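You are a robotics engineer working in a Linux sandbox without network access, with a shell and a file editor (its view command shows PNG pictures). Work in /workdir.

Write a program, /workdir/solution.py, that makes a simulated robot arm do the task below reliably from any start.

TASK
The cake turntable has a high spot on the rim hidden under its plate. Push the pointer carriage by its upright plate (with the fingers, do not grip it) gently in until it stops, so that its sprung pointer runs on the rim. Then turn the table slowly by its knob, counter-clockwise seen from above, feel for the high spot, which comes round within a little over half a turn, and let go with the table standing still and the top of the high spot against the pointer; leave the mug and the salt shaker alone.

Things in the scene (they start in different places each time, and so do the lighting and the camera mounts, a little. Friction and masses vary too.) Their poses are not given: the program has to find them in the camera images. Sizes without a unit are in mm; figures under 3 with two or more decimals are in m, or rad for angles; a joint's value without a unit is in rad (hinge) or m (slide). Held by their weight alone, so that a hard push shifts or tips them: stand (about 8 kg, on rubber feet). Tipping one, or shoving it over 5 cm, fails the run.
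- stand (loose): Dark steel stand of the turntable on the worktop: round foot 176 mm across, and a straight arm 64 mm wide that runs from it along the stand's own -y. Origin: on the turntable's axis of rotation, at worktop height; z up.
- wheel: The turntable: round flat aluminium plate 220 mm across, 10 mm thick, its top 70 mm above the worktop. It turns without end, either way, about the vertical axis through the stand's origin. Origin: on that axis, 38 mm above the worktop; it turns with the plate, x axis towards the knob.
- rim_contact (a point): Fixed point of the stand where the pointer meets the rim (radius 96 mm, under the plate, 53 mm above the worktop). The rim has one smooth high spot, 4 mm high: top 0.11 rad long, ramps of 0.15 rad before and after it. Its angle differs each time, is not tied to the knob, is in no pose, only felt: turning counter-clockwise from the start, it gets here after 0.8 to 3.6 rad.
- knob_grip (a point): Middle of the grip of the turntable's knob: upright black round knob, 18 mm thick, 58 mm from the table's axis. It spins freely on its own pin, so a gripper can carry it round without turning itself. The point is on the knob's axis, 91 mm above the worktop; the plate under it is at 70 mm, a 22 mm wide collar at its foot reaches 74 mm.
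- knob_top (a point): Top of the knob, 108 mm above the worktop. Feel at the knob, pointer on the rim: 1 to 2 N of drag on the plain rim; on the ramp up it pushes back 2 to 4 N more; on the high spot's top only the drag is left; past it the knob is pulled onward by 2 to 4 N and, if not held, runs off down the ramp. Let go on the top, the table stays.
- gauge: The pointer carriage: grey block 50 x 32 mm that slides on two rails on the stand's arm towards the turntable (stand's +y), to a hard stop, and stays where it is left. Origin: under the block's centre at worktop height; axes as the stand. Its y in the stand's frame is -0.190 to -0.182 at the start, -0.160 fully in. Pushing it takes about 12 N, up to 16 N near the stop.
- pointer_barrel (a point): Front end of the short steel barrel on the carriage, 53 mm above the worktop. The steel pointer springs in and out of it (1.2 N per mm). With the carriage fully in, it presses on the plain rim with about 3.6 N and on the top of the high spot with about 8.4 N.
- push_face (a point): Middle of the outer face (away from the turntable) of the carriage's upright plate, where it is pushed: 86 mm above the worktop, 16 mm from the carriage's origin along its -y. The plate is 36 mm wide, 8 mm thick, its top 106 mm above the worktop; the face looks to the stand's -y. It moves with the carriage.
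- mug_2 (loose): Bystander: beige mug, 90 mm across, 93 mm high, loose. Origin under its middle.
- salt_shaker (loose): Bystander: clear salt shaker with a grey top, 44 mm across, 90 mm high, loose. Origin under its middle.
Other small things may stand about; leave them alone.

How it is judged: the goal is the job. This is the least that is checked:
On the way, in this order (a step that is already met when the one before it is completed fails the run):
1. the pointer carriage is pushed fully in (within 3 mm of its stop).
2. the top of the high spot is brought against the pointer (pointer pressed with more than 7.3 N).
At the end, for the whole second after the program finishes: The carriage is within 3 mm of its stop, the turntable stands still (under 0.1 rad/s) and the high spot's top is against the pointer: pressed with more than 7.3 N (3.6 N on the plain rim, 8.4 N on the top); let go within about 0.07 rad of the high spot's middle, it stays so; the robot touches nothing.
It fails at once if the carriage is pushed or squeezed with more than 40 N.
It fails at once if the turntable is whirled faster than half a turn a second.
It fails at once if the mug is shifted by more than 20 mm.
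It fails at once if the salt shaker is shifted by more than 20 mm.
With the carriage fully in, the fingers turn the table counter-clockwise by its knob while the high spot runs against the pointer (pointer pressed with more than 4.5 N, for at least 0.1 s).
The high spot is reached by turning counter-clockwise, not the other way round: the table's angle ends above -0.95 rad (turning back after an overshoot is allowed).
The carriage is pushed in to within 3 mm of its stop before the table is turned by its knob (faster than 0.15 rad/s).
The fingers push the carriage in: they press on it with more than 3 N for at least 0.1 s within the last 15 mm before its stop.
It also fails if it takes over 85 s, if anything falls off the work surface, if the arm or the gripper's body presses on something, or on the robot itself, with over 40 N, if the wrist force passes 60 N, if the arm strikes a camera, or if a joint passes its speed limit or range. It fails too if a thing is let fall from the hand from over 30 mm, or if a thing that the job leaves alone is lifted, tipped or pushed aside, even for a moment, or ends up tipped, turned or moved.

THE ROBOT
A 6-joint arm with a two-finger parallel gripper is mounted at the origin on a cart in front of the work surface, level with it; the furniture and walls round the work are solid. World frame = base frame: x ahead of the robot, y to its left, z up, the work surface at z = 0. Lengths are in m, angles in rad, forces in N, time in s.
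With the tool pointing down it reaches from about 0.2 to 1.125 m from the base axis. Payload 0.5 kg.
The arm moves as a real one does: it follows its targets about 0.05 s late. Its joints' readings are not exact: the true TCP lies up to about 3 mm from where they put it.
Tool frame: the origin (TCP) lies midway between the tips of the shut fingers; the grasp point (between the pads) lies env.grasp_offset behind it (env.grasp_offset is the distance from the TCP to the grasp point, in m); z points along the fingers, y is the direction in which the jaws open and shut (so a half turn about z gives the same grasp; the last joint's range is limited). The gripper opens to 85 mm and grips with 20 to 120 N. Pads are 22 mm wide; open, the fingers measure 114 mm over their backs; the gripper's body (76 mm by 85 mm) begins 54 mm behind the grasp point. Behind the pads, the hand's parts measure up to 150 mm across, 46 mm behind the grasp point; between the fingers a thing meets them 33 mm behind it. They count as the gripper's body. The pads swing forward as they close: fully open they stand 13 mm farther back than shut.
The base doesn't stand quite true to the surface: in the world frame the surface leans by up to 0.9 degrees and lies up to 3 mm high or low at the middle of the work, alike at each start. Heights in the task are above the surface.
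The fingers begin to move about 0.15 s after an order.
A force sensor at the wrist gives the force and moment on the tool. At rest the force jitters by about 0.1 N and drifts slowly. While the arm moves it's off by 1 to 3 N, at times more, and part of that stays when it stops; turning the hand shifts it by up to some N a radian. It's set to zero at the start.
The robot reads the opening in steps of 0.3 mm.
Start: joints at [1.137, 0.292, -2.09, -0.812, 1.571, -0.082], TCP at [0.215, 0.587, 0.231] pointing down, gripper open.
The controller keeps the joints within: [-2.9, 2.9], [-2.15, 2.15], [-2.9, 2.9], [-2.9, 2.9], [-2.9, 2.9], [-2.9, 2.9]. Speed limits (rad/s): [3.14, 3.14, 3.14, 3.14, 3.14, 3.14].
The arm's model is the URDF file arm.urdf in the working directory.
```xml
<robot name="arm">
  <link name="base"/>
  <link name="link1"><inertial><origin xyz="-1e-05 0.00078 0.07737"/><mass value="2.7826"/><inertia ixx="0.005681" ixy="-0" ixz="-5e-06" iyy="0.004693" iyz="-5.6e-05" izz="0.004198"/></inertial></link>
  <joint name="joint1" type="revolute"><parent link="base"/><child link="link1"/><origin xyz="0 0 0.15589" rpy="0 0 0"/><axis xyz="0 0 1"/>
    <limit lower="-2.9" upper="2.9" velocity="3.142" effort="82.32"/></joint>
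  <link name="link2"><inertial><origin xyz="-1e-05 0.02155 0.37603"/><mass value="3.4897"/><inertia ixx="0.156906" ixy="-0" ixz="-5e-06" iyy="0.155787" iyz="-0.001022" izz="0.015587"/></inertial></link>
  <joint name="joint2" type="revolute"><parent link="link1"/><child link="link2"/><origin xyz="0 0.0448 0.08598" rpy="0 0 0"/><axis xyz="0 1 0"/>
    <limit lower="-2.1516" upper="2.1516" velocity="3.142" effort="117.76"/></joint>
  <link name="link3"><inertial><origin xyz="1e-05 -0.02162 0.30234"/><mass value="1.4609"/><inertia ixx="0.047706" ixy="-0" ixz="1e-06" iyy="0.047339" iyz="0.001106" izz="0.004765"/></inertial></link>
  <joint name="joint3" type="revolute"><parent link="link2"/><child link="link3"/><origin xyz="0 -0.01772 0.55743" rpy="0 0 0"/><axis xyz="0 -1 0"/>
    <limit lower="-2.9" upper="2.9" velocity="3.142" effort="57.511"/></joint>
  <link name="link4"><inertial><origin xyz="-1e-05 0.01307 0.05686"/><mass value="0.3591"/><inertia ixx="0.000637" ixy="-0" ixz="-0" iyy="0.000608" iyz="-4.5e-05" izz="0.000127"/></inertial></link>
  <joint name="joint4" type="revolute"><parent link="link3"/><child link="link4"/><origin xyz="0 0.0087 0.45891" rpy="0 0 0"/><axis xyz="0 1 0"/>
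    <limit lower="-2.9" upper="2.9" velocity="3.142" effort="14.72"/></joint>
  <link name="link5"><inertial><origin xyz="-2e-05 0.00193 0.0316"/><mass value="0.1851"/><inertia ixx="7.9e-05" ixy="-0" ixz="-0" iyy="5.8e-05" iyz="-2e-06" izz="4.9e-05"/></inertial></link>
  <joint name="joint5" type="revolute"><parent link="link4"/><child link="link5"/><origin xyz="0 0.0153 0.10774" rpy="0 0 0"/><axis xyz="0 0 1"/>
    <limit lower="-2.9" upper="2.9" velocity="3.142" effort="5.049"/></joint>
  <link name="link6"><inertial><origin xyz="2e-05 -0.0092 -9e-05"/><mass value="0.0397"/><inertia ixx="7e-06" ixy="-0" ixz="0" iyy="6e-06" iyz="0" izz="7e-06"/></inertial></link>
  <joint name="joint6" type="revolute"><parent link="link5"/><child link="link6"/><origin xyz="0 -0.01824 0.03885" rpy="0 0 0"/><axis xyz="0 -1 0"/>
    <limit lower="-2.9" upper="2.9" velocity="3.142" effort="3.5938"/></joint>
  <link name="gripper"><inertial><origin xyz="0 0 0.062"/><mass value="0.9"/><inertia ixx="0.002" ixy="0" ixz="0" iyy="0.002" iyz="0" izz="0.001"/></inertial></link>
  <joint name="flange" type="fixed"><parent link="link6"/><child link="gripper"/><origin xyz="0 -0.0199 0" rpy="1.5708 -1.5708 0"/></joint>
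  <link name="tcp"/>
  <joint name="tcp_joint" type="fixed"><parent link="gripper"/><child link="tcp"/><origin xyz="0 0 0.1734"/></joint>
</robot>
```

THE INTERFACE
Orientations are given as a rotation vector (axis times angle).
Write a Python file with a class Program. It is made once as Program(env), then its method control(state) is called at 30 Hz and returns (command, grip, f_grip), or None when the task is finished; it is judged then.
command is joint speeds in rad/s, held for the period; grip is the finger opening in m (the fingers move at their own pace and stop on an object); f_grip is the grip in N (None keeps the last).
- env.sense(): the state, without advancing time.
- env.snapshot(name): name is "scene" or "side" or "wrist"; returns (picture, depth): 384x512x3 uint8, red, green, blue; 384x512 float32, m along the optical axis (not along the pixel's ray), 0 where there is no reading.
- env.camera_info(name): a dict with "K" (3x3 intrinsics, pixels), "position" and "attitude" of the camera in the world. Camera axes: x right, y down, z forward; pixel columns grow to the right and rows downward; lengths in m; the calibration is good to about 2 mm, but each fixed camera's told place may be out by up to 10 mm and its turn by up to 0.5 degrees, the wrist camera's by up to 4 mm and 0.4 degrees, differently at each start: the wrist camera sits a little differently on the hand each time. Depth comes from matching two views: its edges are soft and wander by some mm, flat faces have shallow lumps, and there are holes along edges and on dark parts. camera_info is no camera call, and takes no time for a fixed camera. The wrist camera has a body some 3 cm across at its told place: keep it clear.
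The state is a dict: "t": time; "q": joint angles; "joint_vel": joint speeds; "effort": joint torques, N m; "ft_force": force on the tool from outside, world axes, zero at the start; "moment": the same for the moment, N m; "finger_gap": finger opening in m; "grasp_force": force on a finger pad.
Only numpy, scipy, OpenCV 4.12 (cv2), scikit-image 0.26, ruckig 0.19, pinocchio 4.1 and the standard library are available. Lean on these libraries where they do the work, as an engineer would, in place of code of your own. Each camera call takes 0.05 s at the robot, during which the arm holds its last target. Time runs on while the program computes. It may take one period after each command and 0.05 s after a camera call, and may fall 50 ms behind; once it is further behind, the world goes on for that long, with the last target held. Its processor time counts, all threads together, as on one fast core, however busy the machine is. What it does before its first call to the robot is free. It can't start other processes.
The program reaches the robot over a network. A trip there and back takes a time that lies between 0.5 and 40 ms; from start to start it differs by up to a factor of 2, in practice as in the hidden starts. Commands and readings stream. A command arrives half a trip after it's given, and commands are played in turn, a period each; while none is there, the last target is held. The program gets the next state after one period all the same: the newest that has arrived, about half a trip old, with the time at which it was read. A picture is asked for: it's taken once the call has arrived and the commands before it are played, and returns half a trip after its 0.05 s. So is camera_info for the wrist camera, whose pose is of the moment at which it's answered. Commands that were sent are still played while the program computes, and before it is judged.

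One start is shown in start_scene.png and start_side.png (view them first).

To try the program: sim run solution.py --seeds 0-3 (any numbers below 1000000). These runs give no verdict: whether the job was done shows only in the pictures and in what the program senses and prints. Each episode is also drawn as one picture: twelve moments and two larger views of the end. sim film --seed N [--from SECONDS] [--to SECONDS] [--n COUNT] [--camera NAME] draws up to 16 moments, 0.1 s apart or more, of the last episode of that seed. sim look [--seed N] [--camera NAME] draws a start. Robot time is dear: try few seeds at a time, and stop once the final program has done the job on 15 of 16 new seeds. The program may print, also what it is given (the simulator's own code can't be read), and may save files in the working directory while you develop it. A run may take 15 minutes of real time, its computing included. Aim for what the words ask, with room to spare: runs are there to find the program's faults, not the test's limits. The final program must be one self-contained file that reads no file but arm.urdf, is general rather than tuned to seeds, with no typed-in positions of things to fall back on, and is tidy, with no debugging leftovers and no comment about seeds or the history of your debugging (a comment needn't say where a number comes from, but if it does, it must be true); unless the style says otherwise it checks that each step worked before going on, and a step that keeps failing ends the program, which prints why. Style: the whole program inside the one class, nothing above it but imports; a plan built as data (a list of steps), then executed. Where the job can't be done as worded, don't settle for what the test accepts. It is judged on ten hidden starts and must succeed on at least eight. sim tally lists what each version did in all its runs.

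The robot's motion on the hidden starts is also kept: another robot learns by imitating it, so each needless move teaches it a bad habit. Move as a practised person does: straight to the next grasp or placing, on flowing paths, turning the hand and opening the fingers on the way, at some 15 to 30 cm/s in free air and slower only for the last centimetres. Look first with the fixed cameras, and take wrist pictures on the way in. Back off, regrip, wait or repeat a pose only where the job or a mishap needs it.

View /workdir/start_scene.png

View /workdir/start_side.png

```bash
cd /workdir; ls -la; sim --help; cat arm.urdf | head -5; nproc; python3 -c "import matplotlib; print(matplotlib.__version__)"
```

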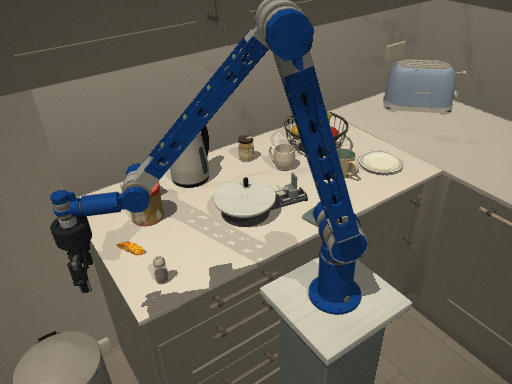

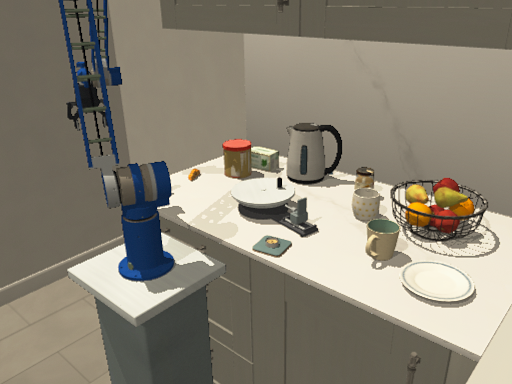

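```text
total 552
drwxr-xr-x  3 agent agent   4096 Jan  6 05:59 .
drwxr-xr-x 23 root  root    4096 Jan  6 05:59 ..
-rw-r--r--  1 agent agent   3021 Jan  1  1970 arm.urdf
drwxr-xr-x  2 agent agent   4096 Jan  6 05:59 pics
-rw-r--r--  1 agent agent 304938 Jan  1  1970 start_scene.png
-rw-r--r--  1 agent agent 240577 Jan  1  1970 start_side.png
usage: sim [-h] {run,look,film,tally} ...

positional arguments:
  {run,look,film,tally}

options:
  -h, --help            show this help message and exit
<robot name="arm">
  <link name="base"/>
  <link name="link1"><inertial><origin xyz="-1e-05 0.00078 0.07737"/><mass value="2.7826"/><inertia ixx="0.005681" ixy="-0" ixz="-5e-06" iyy="0.004693" iyz="-5.6e-05" izz="0.004198"/></inertial></link>
  <joint name="joint1" type="revolute"><parent link="base"/><child link="link1"/><origin xyz="0 0 0.15589" rpy="0 0 0"/><axis xyz="0 0 1"/>
    <limit lower="-2.9" upper="2.9" velocity="3.142" effort="82.32"/></joint>
4
Traceback (most recent call last):
  File "<string>", line 1, in <module>
    import matplotlib; print(matplotlib.__version__)
    ^^^^^^^^^^^^^^^^^
ModuleNotFoundError: No module named 'matplotlib'
```

```bash
cd /workdir; for c in run look film tally; do sim $c --help; done; for s in 0 1 2 3 4 5; do sim look --seed $s; done; ls pics
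```

```text
usage: sim run [-h] [--seeds SEEDS] [--film] program

positional arguments:
  program

options:
  -h, --help     show this help message and exit
  --seeds SEEDS
  --film
usage: sim look [-h] [--seed SEED] [--camera CAMERA]

options:
  -h, --help       show this help message and exit
  --seed SEED
  --camera CAMERA
usage: sim film [-h] [--seed SEED] [--from START] [--to STOP] [--n N]
                [--camera CAMERA]

options:
  -h, --help       show this help message and exit
  --seed SEED
  --from START
  --to STOP
  --n N
  --camera CAMERA
usage: sim tally [-h] [program]

positional arguments:
  program

options:
  -h, --help  show this help message and exit
picture: /workdir/pics/look_1.png
picture: /workdir/pics/look_2.png
picture: /workdir/pics/look_3.png
picture: /workdir/pics/look_4.png
picture: /workdir/pics/look_5.png
picture: /workdir/pics/look_6.png
look_1.png
look_2.png
look_3.png
look_4.png
look_5.png
look_6.png
```

```bash
cd /workdir; python3 -c "
import cv2,numpy as np
im=[cv2.imread(f'pics/look_{i}.png') for i in range(1,7)]
print(im[0].shape)
cv2.imwrite('m.png',np.vstack([np.hstack(im[i:i+2]) for i in (0,2,4)]))"
```

View /workdir/m.png

```text
(384, 512, 3)
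```

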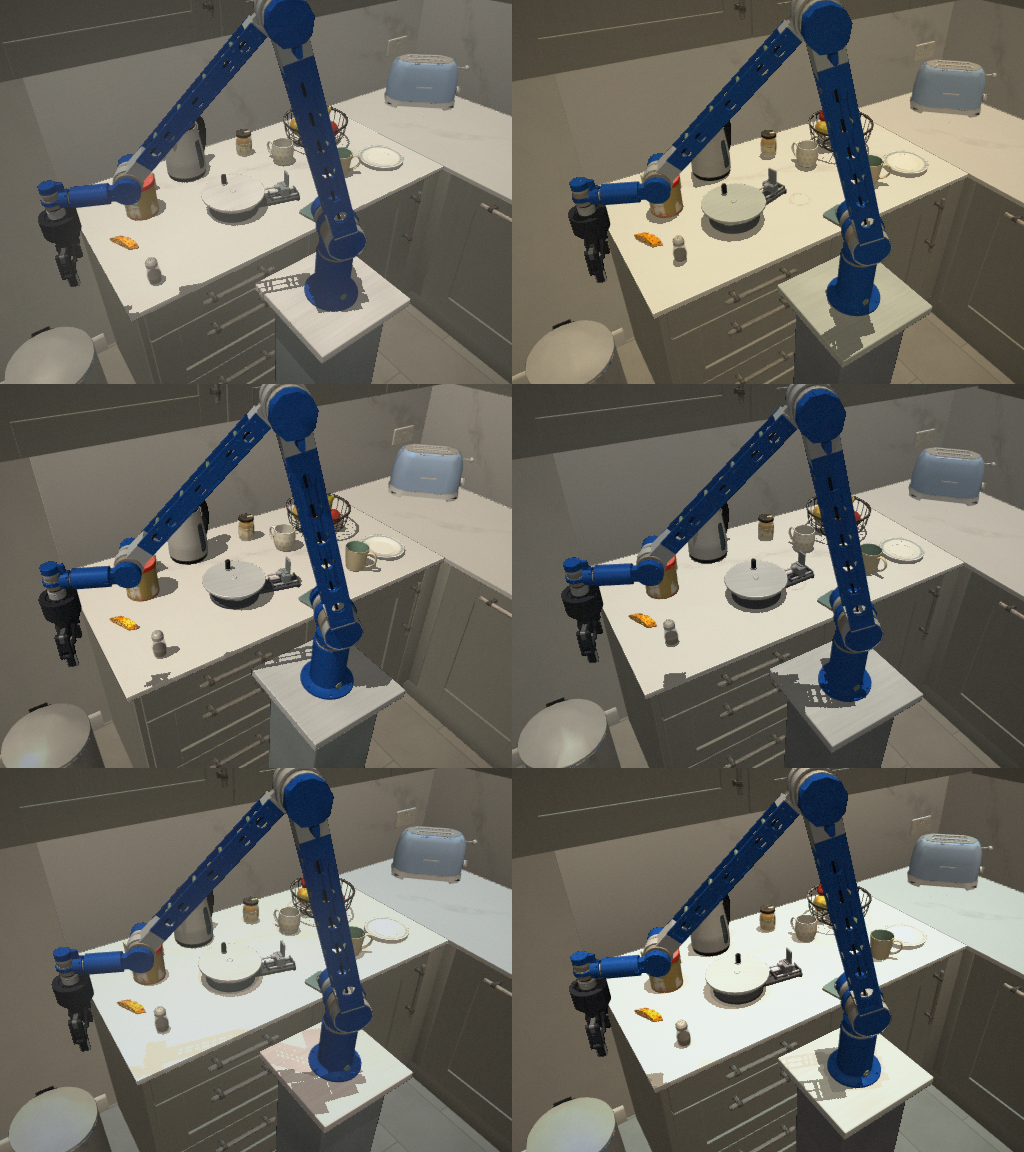

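```bash
cd /workdir; mkdir -p data; cat > cap.py <<'E'
import numpy as np, pickle, time
class Program:
    def __init__(s, env):
        d={}
        for n in ("scene","side","wrist"):
            d[n]=(env.snapshot(n), env.camera_info(n))
        d['state']=env.sense()
        print(env.grasp_offset, d['state'], {n:d[n][1] for n in ("scene","side","wrist")}, [a for a in dir(env) if a[0]!='_'])
        pickle.dump(d,open(f'/workdir/data/cap_{time.time():.3f}.pkl','wb'))
    def control(s, st): return None
E
sim run cap.py --seeds 0-3; ls data
```

```text
seed 0: ran (1.45 s)
  peaks (forces smoothed over 0.04 s; joint_speed as a share of its limit): {'wrist_N': 0.06, 'joint_speed': 0.0}
  printed:
    0.0187 {'t': 0.15, 'q': array([ 1.13720983,  0.29268365, -2.09175291, -0.81106491,  1.57079592,
           -0.08180703]), 'joint_vel': array([ 4.41688535e-05,  1.20933284e-04, -5.99383998e-04,  1.65820679e-04,
            1.29774627e-03, -8.85717700e-04]), 'effort': array([-2.99029626e-01, -2.35201728e+01,  9.26187075e+00, -1.69159262e+00,
            6.31323776e-04,  6.93796186e-03]), 'ft_force': array([ 0.01429944,  0.08758687, -0.07516012]), 'moment': array([ 0.00694564,  0.02268351, -0.00251741]), 'grasp_force': 0.0, 'finger_gap': 0.08528} {'scene': {'K': array([[449.79358196,   0.        , 260.59557715],
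           [  0.        , 449.79358196, 188.57889478],
           [  0.        ,   0.        ,   1.        ]]), 'position': array([-0.62300707,  0.63174492,  0.97317178]), 'attitude': array([-1.13023001,  2.18083013, -1.10585949])}, 'side': {'K': array([[458.38011963,   0.        , 261.78942507],
           [  0.        , 458.38011963, 191.23974611],
           [  0.        ,   0.        ,   1.        ]]), 'position': array([-0.61393905, -0.95946566,  0.68143026]), 'attitude': array([-1.81747377,  0.87356989, -0.53002832])}, 'wrist': {'K': array([[288.44375939,   0.        , 255.23231588],
           [  0.        , 288.44375939, 189.49395943],
           [  0.        ,   0.        ,   1.        ]]), 'position': array([0.23391804, 0.66048956, 0.3720526 ]), 'attitude': array([ 2.79881417, -0.49606219, -0.07472232])}} ['Unreachable', 'camera_info', 'grasp_offset', 'sense', 'snapshot']
seed 1: ran (1.45 s)
  peaks (forces smoothed over 0.04 s; joint_speed as a share of its limit): {'wrist_N': 0.06, 'joint_speed': 0.0}
  printed:
    0.0187 {'t': 0.15, 'q': array([ 1.1372178 ,  0.29268233, -2.09175472, -0.81106869,  1.57080731,
           -0.08179925]), 'joint_vel': array([-7.05797653e-05,  7.83879552e-04, -2.55347265e-04, -1.00751910e-04,
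            4.25452670e-04, -2.66337073e-04]), 'effort': array([ -0.15861857, -23.49593112,   9.20833628,  -1.72413779,
             0.0318915 ,  -0.03636165]), 'ft_force': array([0.04336933, 0.01798359, 0.02133179]), 'moment': array([-0.00131339, -0.00025293,  0.00765667]), 'grasp_force': 0.0, 'finger_gap': 0.08528} {'scene': {'K': array([[449.79358196,   0.        , 260.59557715],
           [  0.        , 449.79358196, 188.57889478],
           [  0.        ,   0.        ,   1.        ]]), 'position': array([-0.60511719,  0.65130369,  0.97192623]), 'attitude': array([-1.17748453,  2.14892439, -1.10982148])}, 'side': {'K': array([[458.38011963,   0.        , 261.78942507],
           [  0.        , 458.38011963, 191.23974611],
           [  0.        ,   0.        ,   1.        ]]), 'position': array([-0.59601582, -0.9549985 ,  0.70496133]), 'attitude': array([-1.85169073,  0.87452678, -0.53217934])}, 'wrist': {'K': array([[288.44375939,   0.        , 255.23231588],
           [  0.        , 288.44375939, 189.49395943],
           [  0.        ,   0.        ,   1.        ]]), 'position': array([0.23391639, 0.66049051, 0.37205506]), 'attitude': array([ 2.79881417, -0.49606219, -0.07472232])}} ['Unreachable', 'camera_info', 'grasp_offset', 'sense', 'snapshot']
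seed 2: ran (1.45 s)
  peaks (forces smoothed over 0.04 s; joint_speed as a share of its limit): {'wrist_N': 0.06, 'joint_speed': 0.0}
  printed:
    0.0187 {'t': 0.15, 'q': array([ 1.1372168 ,  0.2926862 , -2.09175921, -0.81106451,  1.5708044 ,
           -0.08180447]), 'joint_vel': array([-1.93489125e-04, -8.24736589e-04,  9.21083603e-05,  1.06251638e-03,
           -4.47478165e-04, -1.77884321e-04]), 'effort': array([ -0.18585   , -23.51317173,   9.20343134,  -1.81167978,
            -0.03074634,   0.06183395]), 'ft_force': array([-0.08830116, -0.00027255, -0.00240174]), 'moment': array([ 0.00850434, -0.00262862, -0.00296729]), 'grasp_force': 0.0, 'finger_gap': 0.08528} {'scene': {'K': array([[449.79358196,   0.        , 260.59557715],
           [  0.        , 449.79358196, 188.57889478],
           [  0.        ,   0.        ,   1.        ]]), 'position': array([-0.62890852,  0.63464641,  0.97786903]), 'attitude': array([-1.17754464,  2.15969037, -1.11125123])}, 'side': {'K': array([[458.38011963,   0.        , 261.78942507],
           [  0.        , 458.38011963, 191.23974611],
           [  0.        ,   0.        ,   1.        ]]), 'position': array([-0.58987135, -0.95756744,  0.70068412]), 'attitude': array([-1.8184616 ,  0.84978418, -0.52590883])}, 'wrist': {'K': array([[288.44375939,   0.        , 255.23231588],
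           [  0.        , 288.44375939, 189.49395943],
           [  0.        ,   0.        ,   1.        ]]), 'position': array([0.23391041, 0.66048896, 0.3720567 ]), 'attitude': array([ 2.79881417, -0.49606219, -0.07472232])}} ['Unreachable', 'camera_info', 'grasp_offset', 'sense', 'snapshot']
seed 3: ran (1.45 s)
  peaks (forces smoothed over 0.04 s; joint_speed as a share of its limit): {'wrist_N': 0.06, 'joint_speed': 0.0}
  printed:
    0.0187 {'t': 0.15, 'q': array([ 1.13721609,  0.29268138, -2.09175908, -0.81106169,  1.57079774,
           -0.08180085]), 'joint_vel': array([ 9.81131222e-06, -5.03293386e-04, -7.59095606e-05,  8.94105559e-05,
           -1.98153833e-04, -3.80550674e-04]), 'effort': array([-2.30328025e-01, -2.34940735e+01,  9.24186862e+00, -1.82330441e+00,
           -3.96176171e-02, -7.88097382e-03]), 'ft_force': array([-0.03650282, -0.05886127, -0.1008062 ]), 'moment': array([-0.01185191, -0.00236973, -0.00094411]), 'grasp_force': 0.0, 'finger_gap': 0.08528} {'scene': {'K': array([[449.79358196,   0.        , 260.59557715],
           [  0.        , 449.79358196, 188.57889478],
           [  0.        ,   0.        ,   1.        ]]), 'position': array([-0.61801   ,  0.64720507,  0.98237478]), 'attitude': array([-1.21294939,  2.1387455 , -1.127688  ])}, 'side': {'K': array([[458.38011963,   0.        , 261.78942507],
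           [  0.        , 458.38011963, 191.23974611],
           [  0.        ,   0.        ,   1.        ]]), 'position': array([-0.61425042, -0.95822663,  0.69831285]), 'attitude': array([-1.85957244,  0.82124653, -0.56429193])}, 'wrist': {'K': array([[288.44375939,   0.        , 255.23231588],
           [  0.        , 288.44375939, 189.49395943],
           [  0.        ,   0.        ,   1.        ]]), 'position': array([0.23391577, 0.66048975, 0.37205434]), 'attitude': array([ 2.79881417, -0.49606219, -0.07472232])}} ['Unreachable', 'camera_info', 'grasp_offset', 'sense', 'snapshot']
4 run
cap_1799215263.063.pkl
cap_1799215263.327.pkl
cap_1799215263.424.pkl
cap_1799215263.539.pkl
```

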